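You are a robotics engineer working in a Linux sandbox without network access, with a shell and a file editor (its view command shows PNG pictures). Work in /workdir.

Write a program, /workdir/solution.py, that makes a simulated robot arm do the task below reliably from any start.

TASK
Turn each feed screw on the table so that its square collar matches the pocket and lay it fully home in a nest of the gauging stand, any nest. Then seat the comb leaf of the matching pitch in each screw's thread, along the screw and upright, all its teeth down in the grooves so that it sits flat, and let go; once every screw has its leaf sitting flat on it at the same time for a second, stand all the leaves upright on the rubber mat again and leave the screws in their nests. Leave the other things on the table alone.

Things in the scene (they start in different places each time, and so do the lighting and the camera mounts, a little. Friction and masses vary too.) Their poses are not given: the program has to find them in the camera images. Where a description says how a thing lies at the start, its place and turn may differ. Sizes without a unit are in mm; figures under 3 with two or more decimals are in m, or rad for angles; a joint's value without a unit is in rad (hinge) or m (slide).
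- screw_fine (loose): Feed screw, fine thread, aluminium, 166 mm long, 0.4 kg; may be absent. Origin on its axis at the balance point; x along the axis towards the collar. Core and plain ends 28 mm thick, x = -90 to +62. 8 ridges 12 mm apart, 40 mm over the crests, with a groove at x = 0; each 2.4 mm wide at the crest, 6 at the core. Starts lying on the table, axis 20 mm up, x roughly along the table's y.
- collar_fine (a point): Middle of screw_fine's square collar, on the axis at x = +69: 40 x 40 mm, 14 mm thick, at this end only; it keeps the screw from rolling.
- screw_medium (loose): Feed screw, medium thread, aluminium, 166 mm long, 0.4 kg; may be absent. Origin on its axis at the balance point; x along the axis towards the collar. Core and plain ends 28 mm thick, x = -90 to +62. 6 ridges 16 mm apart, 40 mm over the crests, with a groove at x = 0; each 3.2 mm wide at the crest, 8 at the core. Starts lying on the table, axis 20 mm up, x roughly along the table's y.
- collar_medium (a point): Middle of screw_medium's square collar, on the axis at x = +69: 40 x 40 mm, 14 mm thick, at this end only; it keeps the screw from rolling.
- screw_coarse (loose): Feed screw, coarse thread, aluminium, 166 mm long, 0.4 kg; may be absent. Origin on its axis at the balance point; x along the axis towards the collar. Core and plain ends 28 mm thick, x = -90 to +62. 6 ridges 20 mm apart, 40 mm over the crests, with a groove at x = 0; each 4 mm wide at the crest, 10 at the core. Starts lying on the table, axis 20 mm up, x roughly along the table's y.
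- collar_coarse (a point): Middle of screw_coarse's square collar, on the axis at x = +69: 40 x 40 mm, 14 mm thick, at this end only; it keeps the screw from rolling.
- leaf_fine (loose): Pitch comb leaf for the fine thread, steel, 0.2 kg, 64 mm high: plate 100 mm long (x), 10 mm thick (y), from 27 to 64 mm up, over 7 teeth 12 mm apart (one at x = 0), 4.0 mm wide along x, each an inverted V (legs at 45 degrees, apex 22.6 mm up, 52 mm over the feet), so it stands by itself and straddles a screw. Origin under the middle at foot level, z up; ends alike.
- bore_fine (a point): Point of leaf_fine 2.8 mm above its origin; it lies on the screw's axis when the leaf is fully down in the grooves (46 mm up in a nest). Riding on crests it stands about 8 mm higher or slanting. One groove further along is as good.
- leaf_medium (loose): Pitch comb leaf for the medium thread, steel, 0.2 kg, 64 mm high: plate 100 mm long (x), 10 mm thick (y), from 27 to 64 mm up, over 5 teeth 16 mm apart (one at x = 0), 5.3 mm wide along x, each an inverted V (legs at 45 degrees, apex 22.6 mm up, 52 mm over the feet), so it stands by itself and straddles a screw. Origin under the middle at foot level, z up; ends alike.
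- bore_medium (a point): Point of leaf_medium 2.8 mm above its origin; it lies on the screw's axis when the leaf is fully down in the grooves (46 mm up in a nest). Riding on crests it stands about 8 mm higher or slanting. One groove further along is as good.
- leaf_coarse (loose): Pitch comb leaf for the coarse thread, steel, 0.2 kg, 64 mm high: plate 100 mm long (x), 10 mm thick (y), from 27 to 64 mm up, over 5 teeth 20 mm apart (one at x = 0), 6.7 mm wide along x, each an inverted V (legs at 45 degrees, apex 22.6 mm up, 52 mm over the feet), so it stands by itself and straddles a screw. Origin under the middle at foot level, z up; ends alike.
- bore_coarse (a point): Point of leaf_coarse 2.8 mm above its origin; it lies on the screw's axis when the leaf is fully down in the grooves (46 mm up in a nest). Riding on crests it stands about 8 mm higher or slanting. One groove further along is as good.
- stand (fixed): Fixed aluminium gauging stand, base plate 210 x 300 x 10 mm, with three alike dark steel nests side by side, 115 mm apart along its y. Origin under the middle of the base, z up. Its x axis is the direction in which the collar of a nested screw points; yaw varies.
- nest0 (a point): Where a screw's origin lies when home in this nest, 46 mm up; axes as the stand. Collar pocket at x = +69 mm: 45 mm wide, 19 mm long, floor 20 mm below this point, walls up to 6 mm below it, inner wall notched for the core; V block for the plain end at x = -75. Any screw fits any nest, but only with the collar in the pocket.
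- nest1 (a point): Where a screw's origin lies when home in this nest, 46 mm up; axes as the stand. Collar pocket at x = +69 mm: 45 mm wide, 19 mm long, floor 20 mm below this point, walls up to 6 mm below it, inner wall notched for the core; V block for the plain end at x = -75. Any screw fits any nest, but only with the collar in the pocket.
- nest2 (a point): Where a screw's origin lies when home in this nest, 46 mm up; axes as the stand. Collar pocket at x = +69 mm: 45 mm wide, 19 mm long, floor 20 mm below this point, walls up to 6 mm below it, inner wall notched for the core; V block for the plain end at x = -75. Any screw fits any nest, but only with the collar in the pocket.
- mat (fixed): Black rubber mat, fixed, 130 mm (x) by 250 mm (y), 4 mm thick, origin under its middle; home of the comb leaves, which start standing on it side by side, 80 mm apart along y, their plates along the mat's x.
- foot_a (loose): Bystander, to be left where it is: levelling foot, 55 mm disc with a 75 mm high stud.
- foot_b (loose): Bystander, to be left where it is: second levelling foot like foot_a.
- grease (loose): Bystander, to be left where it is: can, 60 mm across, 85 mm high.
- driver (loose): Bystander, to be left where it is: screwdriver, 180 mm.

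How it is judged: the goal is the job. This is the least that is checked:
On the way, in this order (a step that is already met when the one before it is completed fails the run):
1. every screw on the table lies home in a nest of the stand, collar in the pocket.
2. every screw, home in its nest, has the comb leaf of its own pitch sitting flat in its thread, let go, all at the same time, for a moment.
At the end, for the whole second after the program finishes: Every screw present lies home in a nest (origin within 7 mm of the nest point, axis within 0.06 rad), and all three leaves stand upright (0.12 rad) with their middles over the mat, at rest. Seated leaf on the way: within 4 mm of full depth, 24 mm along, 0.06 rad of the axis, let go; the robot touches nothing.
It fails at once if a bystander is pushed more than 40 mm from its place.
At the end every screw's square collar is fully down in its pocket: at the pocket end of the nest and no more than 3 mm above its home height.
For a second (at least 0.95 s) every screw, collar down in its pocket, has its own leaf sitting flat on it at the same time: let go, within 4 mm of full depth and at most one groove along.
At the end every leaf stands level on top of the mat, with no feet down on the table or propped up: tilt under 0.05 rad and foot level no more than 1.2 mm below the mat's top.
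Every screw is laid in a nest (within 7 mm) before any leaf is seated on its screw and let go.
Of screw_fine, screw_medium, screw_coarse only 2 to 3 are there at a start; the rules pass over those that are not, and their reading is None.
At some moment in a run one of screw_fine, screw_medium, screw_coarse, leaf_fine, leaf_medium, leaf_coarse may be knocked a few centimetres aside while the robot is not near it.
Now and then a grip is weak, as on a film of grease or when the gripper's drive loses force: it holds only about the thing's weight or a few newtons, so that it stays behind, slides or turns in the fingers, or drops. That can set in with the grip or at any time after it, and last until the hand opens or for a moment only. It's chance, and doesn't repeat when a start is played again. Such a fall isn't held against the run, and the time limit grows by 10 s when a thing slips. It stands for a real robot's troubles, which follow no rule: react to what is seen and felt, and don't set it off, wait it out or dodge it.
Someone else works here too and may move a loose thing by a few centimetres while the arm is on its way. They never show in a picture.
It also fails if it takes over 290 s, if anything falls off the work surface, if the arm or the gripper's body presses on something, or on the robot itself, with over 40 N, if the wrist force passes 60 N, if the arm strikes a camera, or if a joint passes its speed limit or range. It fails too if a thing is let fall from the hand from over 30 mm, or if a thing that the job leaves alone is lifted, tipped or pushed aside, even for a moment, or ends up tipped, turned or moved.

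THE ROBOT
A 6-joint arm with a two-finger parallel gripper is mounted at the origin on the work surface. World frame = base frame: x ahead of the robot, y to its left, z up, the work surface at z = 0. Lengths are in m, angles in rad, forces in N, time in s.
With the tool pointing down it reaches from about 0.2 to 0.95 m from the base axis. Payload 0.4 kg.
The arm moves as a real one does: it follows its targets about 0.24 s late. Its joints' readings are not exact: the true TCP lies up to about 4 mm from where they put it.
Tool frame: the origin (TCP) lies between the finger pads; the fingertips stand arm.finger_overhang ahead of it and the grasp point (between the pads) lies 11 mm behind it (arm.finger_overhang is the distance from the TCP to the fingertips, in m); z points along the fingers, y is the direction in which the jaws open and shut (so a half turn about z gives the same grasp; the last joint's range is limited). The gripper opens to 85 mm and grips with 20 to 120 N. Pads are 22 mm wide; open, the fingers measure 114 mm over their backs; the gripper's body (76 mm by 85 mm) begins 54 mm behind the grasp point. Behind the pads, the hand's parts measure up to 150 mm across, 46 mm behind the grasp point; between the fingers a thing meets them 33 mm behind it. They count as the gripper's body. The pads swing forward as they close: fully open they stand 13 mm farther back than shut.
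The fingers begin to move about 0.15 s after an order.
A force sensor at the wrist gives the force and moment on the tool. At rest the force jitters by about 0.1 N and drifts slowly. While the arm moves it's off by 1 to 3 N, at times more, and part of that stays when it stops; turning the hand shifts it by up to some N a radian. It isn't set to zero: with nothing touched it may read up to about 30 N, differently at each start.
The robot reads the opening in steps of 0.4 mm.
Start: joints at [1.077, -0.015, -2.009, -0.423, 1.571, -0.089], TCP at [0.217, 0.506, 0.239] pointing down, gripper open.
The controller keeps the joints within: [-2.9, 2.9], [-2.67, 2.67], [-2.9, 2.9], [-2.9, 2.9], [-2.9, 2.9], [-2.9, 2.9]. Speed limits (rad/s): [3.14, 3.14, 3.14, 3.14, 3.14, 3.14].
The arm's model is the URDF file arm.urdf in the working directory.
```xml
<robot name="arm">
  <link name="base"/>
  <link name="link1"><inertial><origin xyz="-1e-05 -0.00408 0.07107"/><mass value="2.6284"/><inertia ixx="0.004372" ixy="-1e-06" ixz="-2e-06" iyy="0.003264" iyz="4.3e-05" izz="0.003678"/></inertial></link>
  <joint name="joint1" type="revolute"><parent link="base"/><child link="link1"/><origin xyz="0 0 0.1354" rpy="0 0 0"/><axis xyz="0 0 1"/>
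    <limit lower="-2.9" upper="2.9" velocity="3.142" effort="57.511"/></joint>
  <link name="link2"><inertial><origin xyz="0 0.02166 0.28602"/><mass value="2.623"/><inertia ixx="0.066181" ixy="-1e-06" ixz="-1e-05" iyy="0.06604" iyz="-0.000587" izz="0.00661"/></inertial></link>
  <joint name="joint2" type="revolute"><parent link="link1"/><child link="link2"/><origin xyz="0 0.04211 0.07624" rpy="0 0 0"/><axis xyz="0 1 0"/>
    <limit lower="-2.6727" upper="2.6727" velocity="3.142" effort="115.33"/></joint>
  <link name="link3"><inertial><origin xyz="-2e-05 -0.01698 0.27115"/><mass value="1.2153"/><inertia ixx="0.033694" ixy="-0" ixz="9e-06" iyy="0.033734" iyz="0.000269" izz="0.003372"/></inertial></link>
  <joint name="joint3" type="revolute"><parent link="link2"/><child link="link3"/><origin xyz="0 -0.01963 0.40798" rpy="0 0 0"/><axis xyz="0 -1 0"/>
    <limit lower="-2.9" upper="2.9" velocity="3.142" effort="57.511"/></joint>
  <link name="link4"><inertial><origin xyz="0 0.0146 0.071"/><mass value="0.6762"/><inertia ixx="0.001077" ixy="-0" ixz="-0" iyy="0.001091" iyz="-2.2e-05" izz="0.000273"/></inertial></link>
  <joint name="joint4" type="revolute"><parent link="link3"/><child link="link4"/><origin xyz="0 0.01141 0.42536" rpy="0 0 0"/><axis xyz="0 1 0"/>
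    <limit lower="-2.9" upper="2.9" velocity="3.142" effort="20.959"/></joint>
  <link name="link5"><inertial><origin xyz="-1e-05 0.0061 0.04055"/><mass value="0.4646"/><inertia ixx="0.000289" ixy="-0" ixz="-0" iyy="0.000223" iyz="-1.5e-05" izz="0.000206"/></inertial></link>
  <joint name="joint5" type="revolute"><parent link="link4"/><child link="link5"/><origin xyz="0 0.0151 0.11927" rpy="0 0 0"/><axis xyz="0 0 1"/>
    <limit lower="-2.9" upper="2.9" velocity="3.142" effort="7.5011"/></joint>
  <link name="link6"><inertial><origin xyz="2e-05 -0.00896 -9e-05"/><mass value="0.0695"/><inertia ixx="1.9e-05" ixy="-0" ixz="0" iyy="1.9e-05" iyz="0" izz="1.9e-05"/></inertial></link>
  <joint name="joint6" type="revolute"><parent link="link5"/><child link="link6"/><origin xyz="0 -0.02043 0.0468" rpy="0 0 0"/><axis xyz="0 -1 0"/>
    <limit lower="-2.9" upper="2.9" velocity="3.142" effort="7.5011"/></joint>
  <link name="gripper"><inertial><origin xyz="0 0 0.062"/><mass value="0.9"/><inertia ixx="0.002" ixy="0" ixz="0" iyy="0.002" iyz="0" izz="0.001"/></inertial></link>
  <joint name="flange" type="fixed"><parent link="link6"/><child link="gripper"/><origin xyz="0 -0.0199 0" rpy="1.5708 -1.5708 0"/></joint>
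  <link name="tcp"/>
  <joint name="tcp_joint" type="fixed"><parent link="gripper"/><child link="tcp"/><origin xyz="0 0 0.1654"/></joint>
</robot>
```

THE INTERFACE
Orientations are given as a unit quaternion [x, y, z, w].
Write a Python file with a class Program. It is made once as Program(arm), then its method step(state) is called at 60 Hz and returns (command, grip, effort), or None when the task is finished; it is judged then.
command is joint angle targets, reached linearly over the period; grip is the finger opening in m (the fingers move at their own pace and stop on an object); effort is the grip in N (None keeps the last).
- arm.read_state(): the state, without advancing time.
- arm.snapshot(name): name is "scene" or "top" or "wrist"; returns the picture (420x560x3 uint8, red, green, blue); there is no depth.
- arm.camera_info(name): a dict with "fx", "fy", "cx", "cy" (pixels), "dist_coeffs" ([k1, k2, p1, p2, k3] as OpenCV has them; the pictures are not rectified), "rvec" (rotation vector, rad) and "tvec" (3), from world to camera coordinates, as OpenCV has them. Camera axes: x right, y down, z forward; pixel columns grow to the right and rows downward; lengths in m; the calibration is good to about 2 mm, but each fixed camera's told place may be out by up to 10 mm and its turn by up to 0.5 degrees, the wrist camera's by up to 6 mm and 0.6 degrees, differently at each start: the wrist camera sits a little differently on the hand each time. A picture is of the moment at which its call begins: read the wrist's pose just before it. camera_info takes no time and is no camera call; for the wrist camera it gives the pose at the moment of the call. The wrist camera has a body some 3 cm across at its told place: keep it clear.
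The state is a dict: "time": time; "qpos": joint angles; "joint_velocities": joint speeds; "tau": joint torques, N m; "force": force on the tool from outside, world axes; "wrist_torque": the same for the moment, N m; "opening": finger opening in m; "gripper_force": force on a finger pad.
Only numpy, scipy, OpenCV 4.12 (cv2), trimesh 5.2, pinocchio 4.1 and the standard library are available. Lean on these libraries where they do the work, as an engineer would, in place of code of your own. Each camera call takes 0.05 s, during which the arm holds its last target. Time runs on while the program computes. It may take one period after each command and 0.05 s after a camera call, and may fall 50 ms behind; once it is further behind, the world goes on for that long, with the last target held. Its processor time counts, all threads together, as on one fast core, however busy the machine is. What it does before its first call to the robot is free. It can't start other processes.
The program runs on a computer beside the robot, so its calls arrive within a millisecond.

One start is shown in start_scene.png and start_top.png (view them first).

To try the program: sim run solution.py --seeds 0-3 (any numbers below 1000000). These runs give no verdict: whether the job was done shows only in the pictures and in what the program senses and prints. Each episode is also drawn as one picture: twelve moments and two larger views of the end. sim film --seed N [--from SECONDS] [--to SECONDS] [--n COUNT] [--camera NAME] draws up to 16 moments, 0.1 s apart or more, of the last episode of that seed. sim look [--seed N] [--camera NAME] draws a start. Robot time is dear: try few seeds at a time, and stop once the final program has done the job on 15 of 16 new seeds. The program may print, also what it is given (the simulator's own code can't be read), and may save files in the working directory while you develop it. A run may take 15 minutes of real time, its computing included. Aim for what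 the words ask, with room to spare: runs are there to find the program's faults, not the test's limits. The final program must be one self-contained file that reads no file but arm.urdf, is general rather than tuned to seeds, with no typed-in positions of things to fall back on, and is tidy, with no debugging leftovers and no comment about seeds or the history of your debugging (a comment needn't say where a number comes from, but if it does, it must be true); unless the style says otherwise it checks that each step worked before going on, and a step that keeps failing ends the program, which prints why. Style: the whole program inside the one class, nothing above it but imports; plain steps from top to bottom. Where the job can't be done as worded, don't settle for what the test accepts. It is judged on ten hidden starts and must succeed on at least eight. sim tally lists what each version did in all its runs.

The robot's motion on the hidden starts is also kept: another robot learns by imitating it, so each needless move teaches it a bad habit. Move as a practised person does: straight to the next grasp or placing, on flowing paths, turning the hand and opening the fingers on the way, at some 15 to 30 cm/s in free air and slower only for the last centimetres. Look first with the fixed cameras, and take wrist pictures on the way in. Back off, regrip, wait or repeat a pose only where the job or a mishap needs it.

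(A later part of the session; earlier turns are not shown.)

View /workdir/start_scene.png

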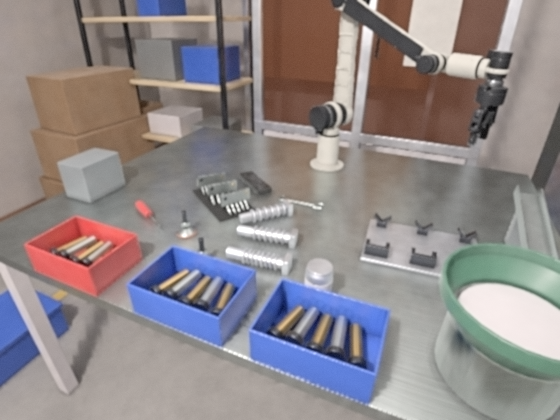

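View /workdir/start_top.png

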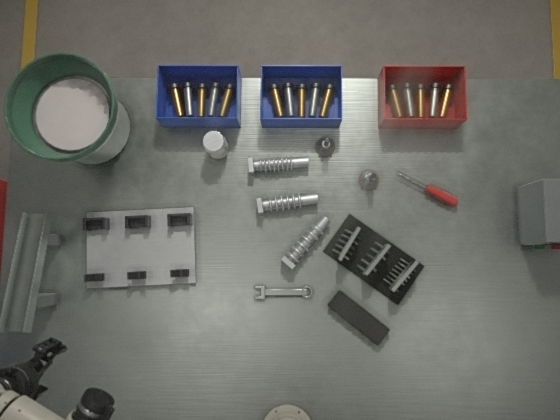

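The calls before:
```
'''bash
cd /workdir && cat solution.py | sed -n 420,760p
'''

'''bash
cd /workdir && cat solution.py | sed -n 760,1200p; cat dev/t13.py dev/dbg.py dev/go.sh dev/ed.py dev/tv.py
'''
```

```text
    def withdraw(self, thing):
        self.move(self.back(self.goal(), thing.grasp.depth + 0.028), self.LIFT_SPEED, 0.35)

    def fingers_stop(self):
        openings = []
        while len(openings) < 18 or (np.ptp(openings[-4:]) > 0.0005 and len(openings) < 90):
            yield
            openings.append(self.state["opening"])

    def recover(self, thing):
        """Find a thing that slipped or was knocked: from where the hand is, then from higher up."""
        self.grip = max(self.grip, 0.056 if thing.screw else 0.032)
        if np.linalg.norm(thing.pose[:2, 3] - self.goal()[:2]) < 0.04:
            yield from self.pause(max(self.time_left(), 0.5))
            if (yield from self.hunt(self.picture("wrist"), thing, [(0, 0)], 0.48)):
                return
        around = list(itertools.product((0, -0.08, 0.08), repeat=2))
        for height, tiles, least in ((0.14, around[:1], 0.45), (0.24, around, 0.35)):
            yaw = self.bearing(self.frame(*thing.pose[:3, 3])) if height > 0.2 else self.goal()[3]
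            above = self.frame(*thing.pose[:2, 3], height, yaw) @ self.frame(x=-0.03)
            self.travel(self.coordinates(above @ self.DOWN))
            yield from self.come_within(0.02, 0.04)
            self.grip = 0.085
            yield from self.pause(max(self.time_left(), 0.4))
            if (yield from self.hunt(self.picture("wrist"), thing, tiles, least)):
                return
        raise RuntimeError(f"{thing.name} cannot be found")

    # ------------------------------------------------------------------ moving
    # The hand's coordinates are x, y, z, yaw, pitch and roll, with no tilt when it points down.
    # Its path is a sum of smooth strokes that overlap in time, so corners and corrections flow.

    @staticmethod
    def up(height):
        return np.array([0, 0, height, 0, 0, 0.0])

    def back(self, goal, distance):
        """A step backwards along the fingers."""
        return np.r_[-distance * self.hand_pose(goal)[:3, 2], 0, 0, 0]

    @staticmethod
    def progress(elapsed, cruise, ramp):
        """The share of a stroke that is done: steady speed between two smooth ramps."""
        def ramped(t):
            u = np.clip(t / ramp, 0, 1)
            return ramp * (u ** 3 - u ** 4 / 2) + np.maximum(t - ramp, 0)
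        return (ramped(elapsed) - ramped(elapsed - cruise)) / cruise

    def path(self, times):
        return self.base + sum((np.multiply.outer(self.progress(times - start, cruise, ramp), delta)
                                for start, cruise, ramp, delta in self.strokes), np.zeros((*np.shape(times), 6)))

    def aim(self):
        """The coordinates to command: a little ahead of the path, which offsets part of the arm's lag."""
        for stroke in [stroke for stroke in self.strokes if sum(stroke[:3]) < self.clock - self.PERIOD]:
            self.strokes = [other for other in self.strokes if other is not stroke]
            self.base = self.base + stroke[3]
        before, now = self.path(self.clock - np.array([self.PERIOD, 0]))
        return now + (now - before) * 0.1 / self.PERIOD

    def goal(self):
        return self.base + sum(stroke[3] for stroke in self.strokes)

    def time_left(self):
        return max([sum(stroke[:3]) - self.clock for stroke in self.strokes], default=0.0)

    def duration(self, delta, speed):
        return max(np.linalg.norm(delta[:3]) / speed, abs(delta[3]) / self.TURN_SPEED, np.abs(delta[4:]).max() / 0.9, 0.1)

    def move(self, delta, speed, ramp, delay=0.0):
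        self.strokes.append((self.clock + delay, self.duration(delta, speed), ramp, delta))

    def halt(self):
        self.base, self.strokes = self.aim(), []

    def travel(self, end):
        """Rise, cross and come down in one sweep, no higher than the things on the way call for.
        Returns the time at which the crossing ends."""
        start, ramp = self.goal(), 0.45
        across = (end - start) * (1, 1, 0, 1, 1, 1)
        cruise = self.duration(across, self.SPEED)
        times = np.linspace(0, cruise + ramp, 30)
        shares = self.progress(times, cruise, ramp)
        span = np.linalg.norm(across[:2]) + 0.09 * np.abs(across[3:]).sum()
        needed = self.clear_heights(start + np.outer(shares, across))
        needed[shares * span < 0.002] = 0
        needed[(1 - shares) * span < 0.004] = 0
        height = max(needed.max() + 0.004, start[2], end[2] + min(0.035, 0.2 * span))
        self.move(self.up(height - start[2]), self.LIFT_SPEED, 0.35)
        delay = next((d for d in np.arange(0, 2, 0.05) if (self.path(self.clock + d + times)[:, 2] >= needed).all()), 2)
        self.move(across, self.SPEED, ramp, delay)
        drop = self.up(end[2] - height)
        heights = self.path(self.clock + delay + times)[:, 2]
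        fall = self.duration(drop, 0.12)
        wait = next((w for w in np.arange(max(times[-1] - fall - 0.05, 0), times[-1], 0.05)
                     if (heights + drop[2] * self.progress(times - w, fall, ramp) >= needed).all()), times[-1])
        self.move(drop, 0.12, ramp, delay + wait)
        return self.clock + delay + times[-1]

    def obstacles(self, ignore):
        things = [thing for thing in (self.stand, *self.screws, *self.leaves) if thing is not ignore]
        return np.vstack([self.apply(thing.pose, thing.shape.place[::2]) for thing in things]
                         + [post + self.top_error(self.frame(*post[0])) for post in self.posts])

    def hand_points(self, opening, load=None):
        """Points on the fingers, knuckles, body, camera and wrist, and on a load, in the tool frame."""
        side, tip = opening / 2, self.fingertip(opening)
        levels = ((0.011, side + 0.007, tip), (0.011, side + 0.014, tip - 0.025), (0.02, side + 0.016, tip - 0.042),
                  (0.014, side + 0.033, tip - 0.048), (0.014, 0.068, -0.085), (0.038, 0.043, -0.065),
                  (0.038, 0.038, -0.11), (0.04, 0.04, -0.16), (0.045, 0.045, -0.21), (0.045, 0.045, -0.25))
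        points = [(a * x, b * y, z) for x, y, z in levels for a in (-1, 0, 1) for b in (-1, 1)]
        points += [(x, 0, z) for x, z in ((0.038, -0.065), (-0.038, -0.065), (0.07, -0.112), (0.095, -0.134))]
        return np.vstack([points] + ([self.apply(load.in_hand, load.shape.place[::5])] if load else []))

    def room(self, goal, opening, thing, loaded=False):
        """How far the hand stays from the things around it, and its body and the forearm from the table."""
        pose = self.hand_pose(goal)
        parts = self.apply(pose, self.hand_points(opening, thing if loaded else None))
        points = self.obstacles(thing)
        points = points[np.linalg.norm(points[:, :2] - goal[:2], axis=1) < (0.3 if loaded else 0.16)]
        gaps = np.hypot(np.linalg.norm(parts[:, None, :2] - points[:, :2], axis=2),
                        np.maximum(parts[:, None, 2] - points[:, 2], 0))
        outward = pose[:2, 2] @ goal[:2] / np.linalg.norm(goal[:2])
        forearm = self.apply(pose, np.array([0, 0, -0.2]))[2] - 0.12 * outward - 0.07
        return min(gaps.min(initial=1.0), parts[12:64, 2].min() - self.floor(pose), forearm)

    def clear_heights(self, path):
        """For each point of a path, the TCP height at which the hand and its load clear everything."""
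        def cells(points):
            return tuple(np.clip((points[:, :2] + 1.0) / 0.008, 0, 249).astype(int).T)

        tops, points = np.full((250, 250), 0.025, np.float32), self.obstacles(self.held)
        np.maximum.at(tops, cells(points), points[:, 2])
        tops = cv2.dilate(tops, np.ones((5, 5)))
        body = self.hand_points(self.grip if self.held is None else self.held.grasp.width, self.held)
        parts = (self.apply(self.hand_pose(point * (1, 1, 0, 1, 1, 1)), body) for point in path)
        margin = 0.02 if self.held and not self.held.screw else 0.012
        return np.array([(tops[cells(points)] - points[:, 2]).max() + margin for points in parts])

    def pause(self, seconds):
        end = self.clock + seconds
        while self.clock < end and not self.dropped():
            yield

    def come_within(self, sideways, above):
        """Wait until the hand itself is this near the end of its path."""
        end = self.clock + self.time_left() + 1.0
        while self.clock < end and not self.dropped():
            goal = self.goal()
            off = self.coordinates(self.hand, goal[3]) - goal
            if np.linalg.norm(off[:2]) < sideways and 0.05 * np.abs(off[3:]).max() < sideways and abs(off[2]) < above:
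                return
            yield

    def lower(self, goal, speed, limit, feel=0.0):
        """Go down to the goal, and up to `feel` beyond it, but stop where the force rises by `limit`.
        True if the hand got down to the goal."""
        if self.dropped():
            return True
        self.move(goal - self.goal() + self.up(feel / 2), speed, 0.3)
        if feel:
            self.move(self.up(-1.5 * feel), 0.012, 0.2, self.time_left() - 0.3)
        forces, end = [], self.clock + self.time_left() + (0.3 if feel else -0.05)
        while self.clock < end and not self.dropped():
            forces.append(self.state["force"])
            rise = np.mean(forces[-2:], axis=0) - np.median(forces[:15], axis=0)
            if rise[2] > limit or np.linalg.norm(rise) > 14:
                self.halt()
                self.base[:3] = self.hand[:3, 3]
                return np.linalg.norm(self.base[:3] - goal[:3]) < 0.004 or self.base[2] < goal[2]
            yield
        return True

    def solve(self, pose, joints):
        for _ in range(2):
            error = pin.log6(np.linalg.inv(self.tool_pose(joints)) @ pose).vector
            jacobian = pin.computeFrameJacobian(self.model, self.data, joints, self.tcp)
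            joints = joints + np.linalg.solve(jacobian.T @ jacobian + 1e-6 * np.eye(6), jacobian.T @ error)
        joints = self.joints + np.clip(joints - self.joints, -2.8 * self.PERIOD, 2.8 * self.PERIOD)
        return np.clip(joints, self.model.lowerPositionLimit + 0.03, self.model.upperPositionLimit - 0.03)

    # ------------------------------------------------------------------ finding things

    def first_look(self):
        """Find everything in the top camera, and measure how the wrist camera sits on the hand."""
        top = self.picture("top")
        middle = self.frame(x=0.55)
        for fixture, turn in ((self.stand, 2 * np.pi), (self.mat, np.pi)):
            found, = yield from self.search(top, fixture.shape, middle, (0.3, 0.55), np.arange(0, turn, 0.07), 0.006)
            found = yield from self.fit(top, fixture.shape, found.pose, self.FAR)
            if found.score < 0.5:
                raise RuntimeError(f"the {fixture.name} is not in sight")
            fixture.pose = fixture.from_top = found.pose

        for leaf in self.leaves:
            options = yield from self.search(top, leaf.shape, self.mat.pose @ self.frame(z=0.004), (0.12, 0.12),
                                             np.arange(-0.24, 0.25, 0.08), 0.002, 4)
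            found = max(options, key=lambda option: self.rhythm(top, leaf.shape, option.pose))
            found = yield from self.fit(top, leaf.shape, found.pose, self.FAR, widths=(1.2, 0.8))
            leaf.pose = leaf.from_top = found.pose
            if self.rhythm(top, leaf.shape, leaf.pose) < 0.3:
                raise RuntimeError(f"{leaf.name} is not on the mat")
        for slot, leaf in zip(self.SLOTS, sorted(self.leaves, key=lambda l: self.difference(self.mat.pose, l.pose)[1])):
            leaf.slot = slot
        for thing in (self.stand, self.mat, *self.leaves):
            self.blank(top, self.apply(thing.pose, thing.shape.place))

        sightings = yield from self.find_screws(top, self.screws, middle, 0.35)
        for screw, pose in sightings:
            screw.pose = screw.from_top = pose
            self.blank(top, self.apply(pose, screw.shape.place))
        self.screws = [screw for screw, _ in sightings]
        lay = [pose[:2, 3] for _, pose in sightings]
        self.bare = [(a + b) / 2 for a, b in itertools.combinations_with_replacement(lay, 2)]
        if len(self.screws) < 2:
            raise RuntimeError("fewer than two screws are in sight")
        yield from self.find_posts(top, middle)
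        top.free[:] = 1
        for thing in self.screws + self.leaves:
            self.blank(top, self.apply(thing.pose, thing.shape.place))
        self.background = cv2.dilate(self.relief(top), None) * top.free

        yield from self.calibrate_wrist()
        self.note("found " + ", ".join(screw.name for screw in self.screws))

    def calibrate_wrist(self):
        """Fit the open finger pads, whose place on the hand is known, to correct the camera's mount."""
        view, pads, fits = self.picture("wrist"), self.pads_shape(), []
        view.free[:] = 1
        for x, y in itertools.product((-0.004, 0, 0.004), repeat=2):
            fits.append((yield from self.fit(view, pads, view.hand, [0.004] * 6, widths=(4.0, 2.0, 1.0, 1.0),
                                             start=view.hand @ self.frame(x, y))))
        best = max(fits, key=lambda found: found.score)
        if best.score < 0.6:
            raise RuntimeError("the wrist camera does not see the finger pads")
        self.mount_fix = np.linalg.inv(best.pose) @ view.hand
        self.debug("pads", 1000 * self.difference(view.hand, best.pose), best.score)
        view.eye = view.hand @ self.mount_fix @ np.linalg.inv(view.hand) @ view.eye
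        self.mask_hand(view, self.state["opening"])
        if self.in_sight(view, self.stand, self.stand.pose) > 0.3:
            yield from self.spot(view, self.stand, 0.03)

    def find_screws(self, view, screws, around, extent):
        """Those of the screws that lie on the table within sight, each with its pose."""
        colour = cv2.cvtColor(cv2.blur(view.image, (3, 3)), cv2.COLOR_RGB2HSV)[..., 1] > 90
        view.free[cv2.morphologyEx(colour.astype(np.uint8), cv2.MORPH_CLOSE, np.ones((25, 25))) > 0] = 0
        runs = yield from self.threads(view, [screw.shape.pitch for screw in screws], around[:2, 3], extent, 0.035)
        options = []
        for screw in screws:
            for run in runs[screw.shape.pitch]:
                ends = []
                for flip in (0, np.pi):
                    ends += yield from self.search(view, screw.shape, run @ self.frame(z=-0.015, yaw=flip),
                                                   (0.03, 0.03), np.arange(-0.24, 0.25, 0.06), 0.002)
                end = max(ends, key=lambda found: found.score)
                pose = (yield from self.fit(view, screw.shape, end.pose, self.FAR, widths=(1.2, 0.8))).pose
                rhythm = self.rhythm(view, screw.shape, pose)
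                self.debug("screw?", screw.name, pose[:2, 3] * 1000, end.score, rhythm, self.in_sight(view, screw, pose), [self.rhythm(view, o.shape, pose) for o in screws if o is not screw])
                if rhythm > 0.25 and end.score > 0.17 and self.in_sight(view, screw, pose) > 0.8:
                    options.append((rhythm * end.score, screw, pose))
        sightings = []
        for _, screw, pose in sorted(options, key=lambda option: -option[0]):
            if all(screw is not other and np.linalg.norm(pose[:2, 3] - at[:2, 3]) > 0.038 for other, at in sightings):
                sightings.append((screw, pose))
        return sightings

    def find_posts(self, view, around):
        """The two levelling feet and the can, as rings of points that the hand has to clear."""
        circle = np.array([(np.cos(a), np.sin(a), 0) for a in np.linspace(0, 2 * np.pi, 61)])
        rim = self.shape(self.line(28.5 * circle), None, 0, 0)
        discs = yield from self.search(view, rim, around, (0.28, 0.4), [0.0], 0.003, 12)

        def roundness(disc):
            strength = self.profiles(view, rim, disc.pose, np.arange(-1, 1.1, 0.5), ())[0]
            return np.sqrt(strength.max(1)).sum()

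        def mottle(disc):
            spots = self.project(view, disc.pose[:3, 3] + np.vstack([circle * r for r in (0.004, 0.012, 0.02)]))
            return cv2.remap(view.gray, spots[None].astype(np.float32), None, cv2.INTER_LINEAR).std()

        # The can shows its plain lid, which lies nearer the camera than the feet's discs.
        can, *feet = (disc.pose[:3, 3] for disc in sorted(sorted(discs, key=roundness)[-3:], key=mottle))
        eye = view.eye[:3, 3]
        self.posts = [eye + (can - eye) * (1 - 0.085 / eye[2]) + 0.03 * circle[::3]]
        for foot in feet:
            self.posts += [foot + (0, 0, 0.075) + 0.01 * circle[::6], foot + (0, 0, 0.02) + 0.028 * circle[::4]]

    def spot(self, view, thing, extent, covers=()):
        """Find the thing in a wrist picture, up to `extent` from where it was, and keep its new pose."""
        loose = thing.shape.pitch is not None
        found = yield from self.fit(view, thing.shape, thing.pose, thing.spread, covers)
        stay = found.score
        if extent:
            yaws = np.arange(-4, 5) * (0.08 if extent > 0.03 else 0.03) if loose else [0.0]
            options = yield from self.search(view, thing.shape, thing.pose, (extent, extent), yaws,
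                                             0.0015 if loose else 0.003, 3 if extent > 0.03 else 1)
            best = max(options, key=lambda option: option.score * (
                min(self.rhythm(view, thing.shape, option.pose), 0.5) if loose and not self.is_fallen(thing) else 1))
            rival = found.score + (0.15 if thing.spread in (self.NESTED, self.SEATED) else 0)
            for yaw in (0, -0.04, 0.04) if loose else (0,):
                other = yield from self.fit(view, thing.shape, self.turned(best.pose, yaw), thing.spread, covers)
                if other.score > rival:
                    found, rival = other, other.score
        self.debug("spot", thing.name, extent, 1000 * self.difference(thing.pose, found.pose), found.score, stay, found.share, "z", 1000 * found.pose[2, 3])
        if found.score < (0.2 if thing.spread is self.SEATED else 0.35) or found.share < 0.2:
            return False
        self.keep(thing, found.pose)
        return True

    def hunt(self, view, thing, tiles, least):
        """Find the thing in a wrist picture, however it has come to lie, in tiles around its last place."""
        others = [other for other in self.screws + self.leaves if other is not thing and not other.lost]
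        covers = [(other.shape, other.pose) for other in others if np.linalg.norm((other.pose - thing.pose)[:2, 3]) < 0.15]
        clear = SimpleNamespace(**{**vars(view), "free": view.free.copy()})
        for other in others:
            self.blank(clear, self.apply(other.pose, other.shape.place))
        fits = []

        def try_fit(pose, spread, factor=1.0):
            found = yield from self.fit(view, thing.shape, pose, spread, covers, (5.0, 3.5, 2.0, 1.2, 1.0))
            found.spread, found.merit = spread, factor * self.merit(view, thing, found, others)
            self.debug("hunt", 1000 * self.coordinates(found.pose @ self.DOWN), found.score, found.share, found.merit)
            fits.append(found)
            fits.sort(key=lambda found: -found.merit)

        # Back in its place, which the picture needs to confirm only faintly.
        if thing.screw:
            for y in self.NESTS:
                yield from try_fit(self.stand.pose @ self.frame(0, y / 1000, 0.046), self.NESTED, 1.1)
        elif thing.mate.pose is not None and self.is_at(thing.mate, "nest"):
            yield from try_fit(self.target(thing, "screw"), self.SEATED, 1.8)
        # Lying flat, or propped on something: height of the origin over the ground, and roll.
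        flat = [(0.02, 0)] if thing.screw else [(0.0, 0), (0.0263, 1.914)]
        propped = [(0.032, 0), (0.046, 0)] if thing.screw else [(0.038, 0), (0.028, 1.45), (0.025, 1.0), (0.02, 0.5)]
        for (z, roll), (x, y) in [*itertools.product(flat, tiles), *itertools.product(propped, tiles[:1])]:
            if fits and fits[0].merit > 0.68:
                break
            guess = self.frame(*(thing.pose[:2, 3] + (x, y)), roll=roll)
            guess[2, 3] = self.ground(guess) + z
            yaws = np.arange(0, 2 * np.pi if thing.screw or roll else np.pi, 0.08)
            for option in (yield from self.search(view if z == 0.038 else clear, thing.shape, guess, (0.05, 0.05), yaws, 0.002, 2)):
```

```text
            for option in (yield from self.search(view if z == 0.038 else clear, thing.shape, guess, (0.05, 0.05), yaws, 0.002, 2)):
                option.pose[2, 3] = self.ground(option.pose) + z
                yield from try_fit(option.pose, *((self.FLAT, 1.0) if (z, roll) in flat else (self.TILTED, 0.9)))
        if fits[0].merit < 0.8:
            for found, (pitch, roll) in itertools.product(fits[:3], ((0, 0), (0.15, 0), (-0.15, 0), (0, 0.25), (0, -0.25))):
                yield from try_fit(found.pose @ self.frame(pitch=pitch, roll=roll * (2 if thing.screw else 1)), self.LOOSE, 0.88)
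        found = fits[0]
        self.debug("hunted", 1000 * self.coordinates(found.pose @ self.DOWN), found.score, found.share, found.merit, found.spread)
        if found.merit < least:
            return False
        thing.spread = self.TILTED if found.spread is self.LOOSE else found.spread
        if thing.screw:
            quarter_turns = round(self.coordinates(found.pose @ self.DOWN)[5] / (np.pi / 2))
            found.pose = found.pose @ self.frame(roll=-np.pi / 2 * quarter_turns)
            thing.nest = min(self.NESTS, key=lambda y: abs(self.difference(self.stand.pose, found.pose)[1] - y / 1000))
        self.keep(thing, found.pose)
        return True

    def merit(self, view, thing, found, others):
        """A fit's score, cut where little was in sight, and nil where the thing would be inside another."""
        points = self.apply(found.pose, thing.shape.place)
        if points[:, 2].min() < self.floor(found.pose) - 0.005:
            return 0.0
        for other in others + [self.stand]:
            if other.shape.inside(*(1000 * self.apply(np.linalg.inv(other.pose), points)).T).mean() > 0.08:
                return 0.0
            if other.shape.level == thing.shape.level and np.linalg.norm((other.pose - found.pose)[:3, 3]) < 0.025:
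                return 0.0
        rhythm = min(self.rhythm(view, thing.shape, found.pose) / 0.35, 1) if thing.screw else 1
        return found.score * min(found.share / 0.7, 1) * rhythm

    def ground(self, pose):
        """The height of the flat surface under a pose: the stand's plate, the mat or the table."""
        for fixture, size, top in ((self.stand, (0.105, 0.15), 0.01), (self.mat, (0.065, 0.125), 0.004)):
            if (np.abs(self.difference(fixture.pose, pose)[:2]) < size).all():
                return fixture.pose[2, 3] + top
        return self.floor(pose)

    def keep(self, thing, pose):
        """Take a wrist sighting. Those of the stand and the mat also show how far the top camera is out."""
        thing.pose, thing.near, thing.lost = pose, True, False
        for other in [self.stand, self.mat, *self.screws, *self.leaves]:
            if not other.near:
                other.pose = self.frame(*self.top_error(other.pose)) @ other.from_top
                if self.mat.near and any(other is leaf for leaf in self.leaves):
                    other.pose[2, 3] = self.apply(self.mat.pose, self.apply(np.linalg.inv(self.mat.pose), other.pose[:3, 3]) * (1, 1, 0))[2] + 0.004
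                    other.spread = self.RESTING

    def floor(self, pose):
        """The table's height near a pose, from the stand and the mat."""
        fixtures = (self.stand.pose, self.mat.pose)
        weights = [1 / (np.linalg.norm(fixture[:2, 3] - pose[:2, 3]) + 0.02) ** 2 for fixture in fixtures]
        return np.average([fixture[2, 3] for fixture in fixtures], weights=weights)

    def top_error(self, pose):
        """The shift from where the top camera puts a thing near this pose to where the arm finds it."""
        known = [fixture for fixture in (self.stand, self.mat) if fixture.near]
        weights = [1 / (np.linalg.norm(fixture.pose[:2, 3] - pose[:2, 3]) + 0.02) ** 2 for fixture in known]
        shifts = [(fixture.pose - fixture.from_top)[:3, 3] for fixture in known]
        return np.average(shifts, 0, weights) if known else np.zeros(3)

    def survey(self, top, wrist, skip=None):
        """Check that the things in sight are still where they were left."""
        for thing in self.screws + self.leaves:
            covered = thing.screw and np.linalg.norm(thing.pose[:2, 3] - thing.mate.pose[:2, 3]) < 0.025
            if thing is skip or thing.lost or covered:
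                continue
            if wrist and self.in_sight(wrist, thing, thing.pose) > 0.6:
                thing.lost = not (yield from self.spot(wrist, thing, 0.015))
            else:
                yield from self.check_from_top(top, thing)

    def in_sight(self, view, thing, pose):
        return self.is_free(view, self.project(view, self.edges(thing.shape, pose, view.eye[:3, 3])[0])).mean()

    def check_from_top(self, view, thing):
        error = self.frame(*self.top_error(thing.pose))
        expected = np.linalg.inv(error) @ thing.pose
        if self.in_sight(view, thing, expected) < 0.9:
            return
        here, = yield from self.search(view, thing.shape, expected, (0.007, 0.007), (-0.05, 0, 0.05), 0.002)
        options = yield from self.search(view, thing.shape, expected, (0.06, 0.06), np.arange(-4, 5) * 0.1, 0.002, 3)
        options = [option for option in options if self.rhythm(view, thing.shape, option.pose) > 0.35]
        self.debug("top", thing.name, thing.spread is self.SEATED, here.score, self.rhythm(view, thing.shape, here.pose),
                   0 if thing.screw else self.clutter(view, thing.shape, here.pose), 1000 * self.difference(expected, here.pose)[:2],
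                   *[x for o in options[:1] for x in (o.score, 1000 * self.difference(expected, o.pose))])
        moved = bool(options) and options[0].score > 1.3 * here.score
        if moved and thing.spread in (self.LEVEL, self.FLAT, self.RESTING):
            self.note(f"{thing.name} has been moved")
            thing.pose, thing.from_top, thing.near = error @ options[0].pose, options[0].pose, False
        elif moved or here.score < 0.15 or self.rhythm(view, thing.shape, here.pose) < 0.2:
            self.note(f"{thing.name} has left its place")
            thing.lost = True
            thing.pose = error @ self.newcomer(view, expected)

    def newcomer(self, view, near):
        """Where, close to a pose, a top picture shows edges that neither known things nor the bare table explain."""
        view = SimpleNamespace(**{**vars(view), "free": view.free.copy()})
        for other in self.screws + self.leaves:
            if not other.lost:
                self.blank(view, self.apply(other.pose, other.shape.place) - self.top_error(other.pose))
        fresh = np.clip(self.relief(view) - self.background, 0, 0.06) * cv2.erode(view.free, None)
        offsets = np.array(list(itertools.product(np.arange(-0.14, 0.141, 0.005), repeat=2)))
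        spots = np.c_[near[:2, 3] + offsets, np.full(len(offsets), 0.03)]
        pixels = self.project(view, spots)[None].astype(np.float32)
        return self.frame(*spots[cv2.remap(cv2.GaussianBlur(fresh, (0, 0), 10), pixels, None, cv2.INTER_LINEAR).argmax()])

    @staticmethod
    def relief(view):
        return cv2.magnitude(*(cv2.Sobel(view.gray, cv2.CV_32F, dx, 1 - dx, scale=1 / 8) for dx in (1, 0)))

    def debug(self, *items):
        pass

    # ------------------------------------------------------------------ shapes
    # A shape is a set of short edge pieces (place, direction, and the side that looks brighter
    # where that is known) and a test for being inside it. Shapes are described in mm.

    @staticmethod
    def line(points, bright=(0, 0, 0), step=3.0):
        """Edge pieces along a polyline; a row is place, direction, bright side, outline radius."""
        rows = []
        for a, b in itertools.pairwise(np.array(points, float)):
            length = np.linalg.norm(b - a)
            count = max(1, round(length / step))
            rows += [[*(a + (b - a) * (k + 0.5) / count), *((b - a) / length), *bright, 0]
                     for k in range(count)]
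        return rows

    @staticmethod
    def ring(x, radius, count, bright=0):
        return [[x, radius * np.cos(a), radius * np.sin(a), 0, -np.sin(a), np.cos(a), bright, 0, 0, 0]
                for a in (np.arange(count) + 0.5) * 2 * np.pi / count]

    @staticmethod
    def shape(rows, inside, level, reach, pitch=None, tracks=(), plain=None):
        """level: height of the most telling edges; reach: how far the shape can hide its own edges;
        tracks: (y, z) of lines along x that run over its ridges or teeth; plain: points on
        faces that show no change along x."""
        rows = np.array(rows, float)
        return SimpleNamespace(place=rows[:, :3] / 1000, along=rows[:, 3:6], bright=rows[:, 6:9],
                               radius=rows[:, 9] / 1000, inside=inside, level=level / 1000,
                               reach=reach / 1000, pitch=pitch, tracks=np.array(tracks) / 1000,
                               plain=plain)

    def screw_shape(self, pitch, count):
        ridges = (np.arange(count) - (count - 1) / 2) * pitch
        rows = self.ring(-90, 14, 36, 0.6)
        for s in (-1, 1):
            rows += self.line([(69 + 6.7 * s, -20, 20), (69 + 6.7 * s, 20, 20)], (-0.6 * s, 0, 0), 1.5)
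            rows += self.line([(62, 19.6 * s, 20), (76, 19.6 * s, 20)], (0, -0.6 * s, 0), 0.8)
            rows += self.line([(62, 20 * s, 20), (62, 20 * s, -20), (76, 20 * s, -20), (76, 20 * s, 20)], step=5.0)
        for x in ridges:
            rows += self.ring(x - pitch / 10, 20, 24, 0.8) + self.ring(x + pitch / 10, 20, 24, -0.8)
        for x in np.arange(-88.5, 62, 3.0):
            if np.abs(x - ridges).min() > pitch / 4:
                rows += [[x, 0, 0, 1, 0, 0, 0, -0.6 * s, 0, 14 * s] for s in (-1, 1)]

        def inside(x, y, z):
            off = np.abs(x - (np.clip(np.floor(x / pitch), -count / 2, count / 2 - 1) + 0.5) * pitch)
            radius = 13.3 + 6 * np.clip((pitch / 4 - 0.5 - off) / (0.15 * pitch), 0, 1)
            return ((y * y + z * z < radius * radius) & (x > -89.5) & (x < 63)
                    | (np.abs(x - 69) < 6.6) & (np.maximum(np.abs(y), np.abs(z)) < 19.6))
        return self.shape(rows, inside, 12, 60, pitch,
                          [(18 * np.sin(a), 18 * np.cos(a)) for a in np.linspace(-1, 1, 11)])

    def leaf_shape(self, pitch, count):
        rows = []
        for s in (-1, 1):
            rows += self.line([(-50, 5 * s, 64), (50, 5 * s, 64)], (0, -0.3 * s, 0), 2.5)
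            rows += self.line([(50 * s, -5, 64), (50 * s, 5, 64)], step=0.7)
            rows += self.line([(50 * s, -5, 27), (50 * s, 5, 27)], step=1.5)
            rows += self.line([(-50, 5 * s, 64), (-50, 5 * s, 27), (50, 5 * s, 27), (50, 5 * s, 64)], step=3.5)
        for tooth, side, face in itertools.product(np.arange(count) - count // 2, (-1, 1), (-1, 1)):
            x = (tooth + face / 6) * pitch
            rows += self.line([(x, side * 5, 25.4), (x, side * 26.5, 3.9), (tooth * pitch, side * 26.5, 3.9)], step=5.0)
            rows += self.line([(x, side * 26.5, 3.9), (x, side * 22.6, 0), (tooth * pitch, side * 22.6, 0)], step=5.0)
            rows += self.line([(x, side * 22.6, 0), (x, side * 4, 18.6)], step=8.0)

        plain = np.array([(x, y, z) for x in np.arange(-45, 46, 2.5)
                          for y, z in ((-2, 64), (2, 64), (-5, 33), (-5, 43), (5, 33), (5, 43))])

        def inside(x, y, z):
            y = np.abs(y)
            off = np.abs(x - np.clip(np.round(x / pitch), -(count // 2), count // 2) * pitch)
            return ((np.abs(x) < 49.6) & (y < 4.6) & (np.abs(z - 45.5) < 18.1)
                    | (off < pitch / 6 - 0.4) & (np.abs(z + y - 26.5) < 3.3) & (y - z < 22))
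        return self.shape(rows, inside, 30, 70, pitch,
                          [(s * y, 30.4 - y) for s in (-1, 1) for y in (11, 14, 17, 20, 23)], plain / 1000)

    def stand_shape(self):
        rows = self.line([(-105, -150, 10), (105, -150, 10), (105, 150, 10), (-105, 150, 10),
                          (-105, -150, 10)], step=12.0)
        for y in self.NESTS:
            rows += self.line([(86.5, y - 30.5, 40), (86.5, y + 30.5, 40)])
            rows += self.line([(78.5, y - 22.5, 40), (78.5, y + 22.5, 40)])
            rows += self.line([(55.5, y - 17, 30), (55.5, y + 17, 30)])
            for s in (-1, 1):
                rows += self.line([(86.5, y + s * 30.5, 40), (55.5, y + s * 30.5, 40), (55.5, y + s * 20, 40)])
                rows += self.line([(78.5, y + s * 22.5, 40), (59.5, y + s * 22.5, 40)])
                rows += self.line([(-84, y + s * 25, 45.5), (-66, y + s * 25, 45.5)])
                for x in (-84, -66):
                    rows += self.line([(x, y + s * 2, 28.2), (x, y + s * 22, 48.2)], step=4.0)

        def inside(x, y, z):
            y = np.abs(y - np.clip(np.round(y / 115), -1, 1) * 115)
            return (np.abs(x - 71) < 15) & (y < 30) & (z < 39.5) & ((y > 23) | (x > 79))
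        return self.shape(rows, inside, 35, 30)

    def mat_shape(self):
        rows = []
        for s in (-1, 1):
            rows += self.line([(s * 65, -125, 4), (s * 65, 125, 4)], (s, 0, 0), 5.0)
            rows += self.line([(-65, s * 125, 4), (65, s * 125, 4)], (0, s, 0), 5.0)
        return self.shape(rows, None, 4, 0)

    def pads_shape(self):
        """The outline of the fully open finger pads as the wrist camera sees it, in the tool frame."""
        rows, tip = [], self.arm.finger_overhang * 1000 - 13
        for s in (-1, 1):
            face, rubber, back = s * 42.7, s * 44.0, s * 49.5
            rows += self.line([(11, back, tip), (11, rubber, tip)], step=0.7)
            rows += self.line([(11, rubber, tip), (11, face, tip)], (0, 0, 1), 0.3)
            rows += self.line([(11, face, tip), (-11, face, tip), (-11, face, tip - 25)], (0, -s, 0), 1.2)
            rows += self.line([(11, rubber, tip), (11, rubber, tip - 33)], (0, s, 0), 1.5)
        return self.shape(rows, None, 0, 0)

    # ------------------------------------------------------------------ seeing

    def breathe(self):
        """Hand control back to the arm whenever a computation has used up its share of the period."""
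        if time.process_time() > self.deadline:
            yield

    def picture(self, camera):
        state = self.arm.read_state()
        info = self.arm.camera_info(camera)
        image = self.arm.snapshot(camera)
        view = self.make_view(camera, state, info, image)
        self.deadline = time.process_time() + 0.025
        return view

    def make_view(self, camera, state, info, image):
        eye = np.linalg.inv(pin.SE3(cv2.Rodrigues(np.array(info["rvec"], float))[0],
                                    np.array(info["tvec"], float)).homogeneous)
        hand = self.tool_pose(state["qpos"])
        view = SimpleNamespace(info=info, hand=hand, image=image, free=np.ones(image.shape[:2], np.uint8))
        if camera == "wrist":
            view.eye = hand @ self.mount_fix @ np.linalg.inv(hand) @ eye
            self.mask_hand(view, state["opening"])
        else:
            view.eye = eye
< truncated lines 253-282 >
...ing):
        """How far the fingertips stand ahead of the TCP: the pads swing back as they open."""
        return self.arm.finger_overhang - 0.013 * (opening / 0.085) ** 2.5

    @staticmethod
    def slopes(gray, blur, noise):
        """Brightness gradient, evened out so that faint and strong edges count nearly alike."""
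        smooth = cv2.GaussianBlur(gray, (0, 0), blur)
        gx, gy = (cv2.Scharr(smooth, cv2.CV_32F, dx, 1 - dx, scale=1 / 32) for dx in (1, 0))
        scale = 1 / (np.sqrt(cv2.GaussianBlur(gx * gx + gy * gy, (0, 0), 4)) + noise)
        return cv2.merge([gx * scale, gy * scale])

    @staticmethod
    def project(view, points):
        local = (points - view.eye[:3, 3]) @ view.eye[:3, :3]
        flat = local[..., :2] / np.maximum(local[..., 2:], 0.01)
        k1, k2, _, _, k3 = view.info["dist_coeffs"]
        r2 = np.minimum((flat * flat).sum(-1, keepdims=True), 2.0)
        flat = flat * (1 + r2 * (k1 + r2 * (k2 + r2 * k3)))
        return flat * (view.info["fx"], view.info["fy"]) + (view.info["cx"], view.info["cy"])

    def hidden(self, shape, pose, points, eye, reach):
        """Which of the world points the shape hides from the eye."""
        start = (self.apply(np.linalg.inv(pose), points) * 1000).astype(np.float32)
        rays = (self.apply(np.linalg.inv(pose), eye) * 1000).astype(np.float32) - start
        rays /= np.linalg.norm(rays, axis=1, keepdims=True)
        steps = np.arange(1.5, reach * 1000, 2.0, dtype=np.float32)
        return shape.inside(*(start[:, k, None] + rays[:, k, None] * steps for k in range(3))).any(1)

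    def edges(self, shape, pose, eye):
        """Place, direction and bright side, in the world, of the edge pieces that face the eye."""
        turn = pose[:3, :3]
        place, along, bright = self.apply(pose, shape.place), shape.along @ turn.T, shape.bright @ turn.T
        side = np.cross(eye - pose[:3, 3], turn[:, 0])
        place = place + shape.radius[:, None] * side / np.linalg.norm(side)
        if shape.inside is None:
            return place, along, bright
        keep = ~self.hidden(shape, pose, place, eye, shape.reach)
        return place[keep], along[keep], bright[keep]

    @staticmethod
    def is_free(view, pixel):
        free = ((pixel > 3) & (pixel < np.array(view.free.shape[::-1]) - 4)).all(1)
        free[free] = view.free[tuple(pixel[free, ::-1].astype(int).T)] > 0
        return free

    def profiles(self, view, shape, pose, offsets, covers):
        """For each edge piece in sight: the edge strength at these pixel offsets across it, how far it
        moves across for a shift or turn of the shape, and its size. Last, which pieces are in sight."""
        eye = view.eye[:3, 3]
        place, along, bright = self.edges(shape, pose, eye)
        pixel = self.project(view, place)
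        visible = self.is_free(view, pixel)
        for cover, where in covers:
            visible[visible] = ~self.hidden(cover, where, place[visible], eye, 0.1)
        if not visible.any():
            return np.zeros((0, len(offsets))), np.zeros((0, 6)), np.zeros(0), visible
        place, along, bright, pixel = place[visible], along[visible], bright[visible], pixel[visible]
        flow = (self.project(view, place[:, None] + 1e-5 * np.eye(3)) - pixel[:, None]) / 1e-5
        tangent = np.einsum("nk,nki->ni", along, flow)
        length = np.linalg.norm(tangent, axis=1) + 1e-9
        tangent /= length[:, None]
        normal = tangent[:, ::-1] * (1, -1)
        across = np.einsum("nki,ni->nk", flow, normal)
        jacobian = np.hstack([across @ pose[:3, :3], np.cross(place - pose[:3, 3], across) @ pose[:3, :3]])
        grid = (pixel[:, None] + offsets[:, None] * normal[:, None]).astype(np.float32)
        slope = cv2.remap(view.slope, grid, None, cv2.INTER_LINEAR)
        rise, stray = (np.einsum("nli,ni->nl", slope, axis) for axis in (normal, tangent))
        wrong_way = (across * bright).sum(1, keepdims=True) * rise < 0
        strength = np.abs(rise) * (1 - wrong_way * np.linalg.norm(bright, axis=1, keepdims=True) ** 3)
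        size = np.minimum(length / np.median(length), 1) ** 2
        return np.maximum(strength - 0.7 * np.abs(stray), 0), jacobian, size, visible

    def fit(self, view, shape, prior, spread, covers=(), widths=(3.5, 2.0, 1.2, 1.0), start=None):
        """Pull the shape's edges onto those in the picture. spread is the uncertainty of the prior
        pose along and about its own axes. The result's score is the mean edge strength reached, less
        any edges across faces that should be plain, and its share is how much of it was in sight."""
        pose = prior if start is None else start
        stiffness = 1 / np.square(spread)
        for width in widths:
            yield from self.breathe()
            offsets = np.arange(-3 * width - 2, 3 * width + 2.25, 0.5)
            strength, jacobian, size, visible = self.profiles(view, shape, pose, offsets, covers)
            if len(strength) < 20:
                return SimpleNamespace(pose=prior, score=0.0, share=0.0)
            away, step, power = self.difference(prior, pose), np.zeros(6), strength ** 3
            for _ in range(6):
                miss = offsets - (jacobian @ step)[:, None]
                pull = power * np.exp(-0.5 * (miss / width) ** 2)
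                total = pull.sum(1) + 1e-9
                weighted = jacobian.T * (0.3 * size * total / (total + 0.5) / width)
                step += np.linalg.solve(weighted @ jacobian + np.diag(stiffness),
                                        weighted @ ((pull * miss).sum(1) / total) - stiffness * (away + step))
            pose = self.nudge(pose, step)
        near = (np.abs(offsets - (jacobian @ step)[:, None]) < 0.6) * size[:, None]
        score = (np.minimum(strength, 1.2) * near).sum() / max(near.sum(), 1)
        if shape.plain is not None:
            score -= max(self.clutter(view, shape, pose) - 0.1, 0)
        return SimpleNamespace(pose=pose, score=score, share=visible.mean())

    def clutter(self, view, shape, pose):
        """The mean edge strength across the shape's plain faces."""
        points = self.apply(pose, shape.plain)
        points = points[~self.hidden(shape, pose, points, view.eye[:3, 3], 0.012)]
        points = points[self.is_free(view, self.project(view, points))]
        if not len(points):
            return 0.0
        pixel = self.project(view, points)
        along = self.project(view, points + 1e-4 * pose[:3, 0]) - pixel
        slope = cv2.remap(view.slope, pixel[None].astype(np.float32), None, cv2.INTER_LINEAR)[0]
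        return np.mean(np.abs((slope * along).sum(1)) / np.linalg.norm(along, axis=1))

    def search(self, view, shape, guess, extent, yaws, cell, count=1):
        """Slide and turn the shape's edges over a level plane around the guess; the best poses."""
        eye, level = view.eye[:3, 3], guess[2, 3] + shape.level
        size = np.linalg.norm(shape.place[:, :2], axis=1).max() + 0.02
        cells = [fft.next_fast_len(int(2 * (e + size) / cell)) for e in extent]
        axes = [guess[k, 3] + (np.arange(n) - n // 2) * cell for k, n in enumerate(cells)]
        plane = np.stack(np.broadcast_arrays(axes[0][:, None], axes[1][None, :], level), -1)
        grid = self.project(view, plane).astype(np.float32)
        shrink = cell * view.info["fx"] / abs(eye[2] - level)
        gray = cv2.GaussianBlur(view.gray, (0, 0), 0.4 * shrink) if shrink > 1.2 else view.gray
        slope = self.slopes(cv2.remap(gray, grid, None, cv2.INTER_LINEAR, borderMode=cv2.BORDER_REPLICATE), 0.5, 0.015)
        free = cv2.erode(cv2.remap(view.free, grid, None, cv2.INTER_NEAREST), None)
        field = ((slope[..., 1] + 1j * slope[..., 0]) * free).astype(np.complex64)
        spectra = fft.fft2(field), fft.fft2(field * field / (np.abs(field) + 1e-6))
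        shifts = [np.arange(-int(e / cell), int(e / cell) + 1) for e in extent]
        best = np.full([len(s) for s in shifts], -np.inf)
        best_yaw = np.zeros(best.shape)
        for k, yaw in enumerate(yaws):
            yield from self.breathe()
            pose = self.turned(guess, yaw)
            if k % 4 == 0:
                seen, seen_yaw = self.edges(shape, self.turned(guess, yaws[min(k + 1, len(yaws) - 1)]), eye), yaws[min(k + 1, len(yaws) - 1)]
            turn = self.frame(yaw=yaw - seen_yaw)[:3, :3]
            place, along, bright = (seen[0] - pose[:3, 3]) @ turn.T + pose[:3, 3], seen[1] @ turn.T, seen[2] @ turn.T
            spot, ahead, lit = (eye[:2] + (p[:, :2] - eye[:2]) * (level - eye[2]) / (p[:, 2:] - eye[2])
                                for p in (place, place + 1e-4 * along, place + 1e-4 * bright))
            normal = (ahead - spot) @ (1j, -1) / 1e-4
            normal /= np.maximum(np.abs(normal), 0.7)
            sign = np.sign(((lit - spot) @ (1, 1j) * normal.conj()).real)
            sure = np.linalg.norm(bright, axis=1)
            corner, part = np.divmod((spot - guess[:2, 3]) / cell + np.array(cells) // 2, 1)
            product = 0
            for spectrum, values in zip(spectra, (sure * sign * normal, (1 - sure) * normal ** 2)):
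                if values.any():
                    stencil = np.zeros(cells, np.complex64)
                    for side in itertools.product((0, 1), repeat=2):
                        np.add.at(stencil, tuple(((corner.astype(int) + side) % cells).T),
                                  values * (1 - np.abs(part - side)).prod(1))
                    product = product + spectrum * fft.fft2(stencil).conj()
            score = fft.ifft2(product).real[np.ix_(*shifts)] / len(place)
            best_yaw[score > best] = yaw
            best = np.maximum(best, score)
        found = []
        for _ in range(count):
            i, j = np.unravel_index(best.argmax(), best.shape)
            pose = self.turned(guess, best_yaw[i, j])
            pose[:2, 3] += shifts[0][i] * cell, shifts[1][j] * cell
            found.append(SimpleNamespace(pose=pose, score=best[i, j]))
exec(open('/workdir/dev/tv.py').read())
ims=[]
for f in sorted(glob.glob('data/cap*')):
    d=pickle.load(open(f,'rb'))
    P=Program(SimpleNamespace(finger_overhang=.008,read_state=lambda:d['state'],camera_info=lambda n:d[n+'_i'],snapshot=lambda n:d[n]))
    P.state=d['state'];P.deadline=1e9;L=[];P.debug=lambda *a:L.append(a);P.note=lambda t:0
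    try: run(P.first_look())
    except RuntimeError as e: print(f,e);continue
    c=[a for a in L if a[0]=='screw?'];acc=[];rej=[]
    for a in c:
        (acc if any(s.name==a[1] and np.linalg.norm(s.from_top[:2,3]*1000-a[2])<1 for s in P.screws) else rej).append((a[3]*a[4],a[3],a[4]))
    P.base=P.coordinates(P.tool_pose(d['state']['qpos']));P.joints=d['state']['qpos']
    o=''
    for sc in P.screws:
        g=P.plan_grasp(sc,'nest');goal=P.grasp_goal(sc,g);o+=' %d%s'%(1000*P.room(goal,g.gap,sc),'L' if abs(goal[5])>.1 else '')
    st=[a for a in L if a[0]=='spot']
    mn=np.min(acc,0);mx=max(rej,default=(0,0,0));pd=[a for a in L if a[0]=='pads'][0]
    for a in c:
        ok=any(s.name==a[1] and np.linalg.norm(s.from_top[:2,3]*1000-a[2])<1 for s in P.screws);dist=min(np.linalg.norm(s.from_top[:2,3]*1000-a[2]) for s in P.screws)
        if (ok and a[3]*a[4]<.15) or (not ok and a[3]>.13 and a[4]>.2): print(f[8:11],'ACC' if ok else 'rej',a[1],a[2].round(),np.array([a[3],a[4],a[5],*a[6]]),round(dist))
    if int(f[9:11]) not in (3,24,47,59,94,68,75,77,56,62,42,70,51,90,81): continue
    v=P.make_view('top',d['state'],d['top_i'],d['top']);im=draw(v,[(s.shape,s.from_top) for s in P.screws],2)
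    for p in P.posts:
        for u in 2*P.project(v,p): cv2.circle(im,tuple(u.round().astype(int).tolist()),1,(0,255,0),-1)
    im=im[230:640,380:820].copy();cv2.putText(im,f[9:11],(2,175),0,.4,(0,255,255));ims.append(im)
mont(ims,4)
import importlib.util, pickle, time, numpy as np, traceback
spec=importlib.util.spec_from_file_location('sol','/workdir/solution.py');sol=importlib.util.module_from_spec(spec);spec.loader.exec_module(sol)
np.set_printoptions(precision=1,suppress=True,linewidth=200)
class Program(sol.Program):
    def __init__(s,arm):
        super().__init__(arm); s.pics=[];s.log=[];s.lines=[]
    def debug(s,*a):
        s.lines.append('%.2f #%d '%(s.state['time'],len(s.pics)-1)+' '.join('%.2f'%x if isinstance(x,(float,np.floating)) else str(x) for x in a))
    def note(s,t): s.debug('**',t); super().note(t)
    def make_view(s,c,st,i,im):
        s.pics.append(dict(cam=c,state=st,info=i,image=im,fix=s.mount_fix,poses={t.name:t.pose for t in [s.stand,s.mat]+s.screws+s.leaves},held=s.held and (s.held.name,s.held.in_hand)))
        return super().make_view(c,st,i,im)
    def step(s,st):
        try: r=super().step(st)
        except Exception: print(traceback.format_exc()); r=None
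        if r is None or st['time']>200:
            k=int(abs(s.pics[0]['info']['tvec'][0])*1e8)
            pickle.dump((s.pics,s.log),open('/workdir/data/tmp%d.pkl'%k,'wb'));open('/workdir/data/tmp%d.txt'%k,'w').write('\n'.join(s.lines)+'\n');print('ID',k)
            return None
        s.log.append((st,r[0].copy(),r[1],s.held and s.held.name))
        return r
cd /workdir; sim run ${2:-dev/dbg.py} --seeds $1 > data/last.txt; grep -v ' ID ' data/last.txt
awk '/^seed/{s=$2+0} / ID /{printf "mv data/tmp%s.pkl data/run%d.pkl; mv data/tmp%s.txt data/run%d.txt\n",$2,s,$2,s}' data/last.txt | sh
import re
F='/workdir/solution.py'
s=open(F).read()
def rep(a,b,n=1):
    global s
    assert s.count(a)>=1,a
    assert n==0 or s.count(a)==1,('many',a)
    s=s.replace(a,b)
def fn(name,new):
    global s
    m=re.search(r'(    @staticmethod\n)?    def %s\(.*?(?=\n    (def |@|# ---)|\Z)'%name,s,re.S); assert m,name
    s=s[:m.start()]+(new.strip('\n')+'\n' if new else '')+s[m.end()+(0 if new else 1):]
def save(): open(F,'w').write(s)
import pickle,glob,sys
exec(open('/workdir/solution.py').read())
np.set_printoptions(precision=2,suppress=True,linewidth=200)
P=Program(SimpleNamespace(finger_overhang=.008));P.deadline=1e9
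T={t.name:t for t in [P.stand,P.mat]+P.screws+P.leaves}
def run(g):
    try:
        while 1: next(g)
    except StopIteration as e: return e.value
def draw(view,items,s=3,mask=False):
    im=cv2.resize((255*(view.image[:,:,::-1]/255)**.75).astype('u1'),None,fx=s,fy=s,interpolation=cv2.INTER_CUBIC)
    if mask: im[cv2.resize(view.free,None,fx=s,fy=s,interpolation=0)==0,0]=120
    for sh,pose in items:
        for u in (P.project(view,P.edges(sh,pose,view.eye[:3,3])[0])+.5)*s-.5: cv2.circle(im,tuple(np.round(u).astype(int).tolist()),1,(0,0,255),-1 if s>1.6 else 0)
    return im
def load(seed): return pickle.load(open('/workdir/data/run%s.pkl'%seed,'rb'))
def V(p):
    P.mount_fix=p['fix'];return P.make_view(p['cam'],p['state'],p['info'],p['image'])
def mont(ims,n,f='/workdir/pics/a.png'):
    while len(ims)%n: ims.append(ims[0]*0)
    cv2.imwrite(f,np.vstack([np.hstack(ims[i:i+n]) for i in range(0,len(ims),n)]))
pr=lambda T:np.r_[T[:3,3],pin.rpy.matrixToRpy(T[:3,:3])]*1000
```

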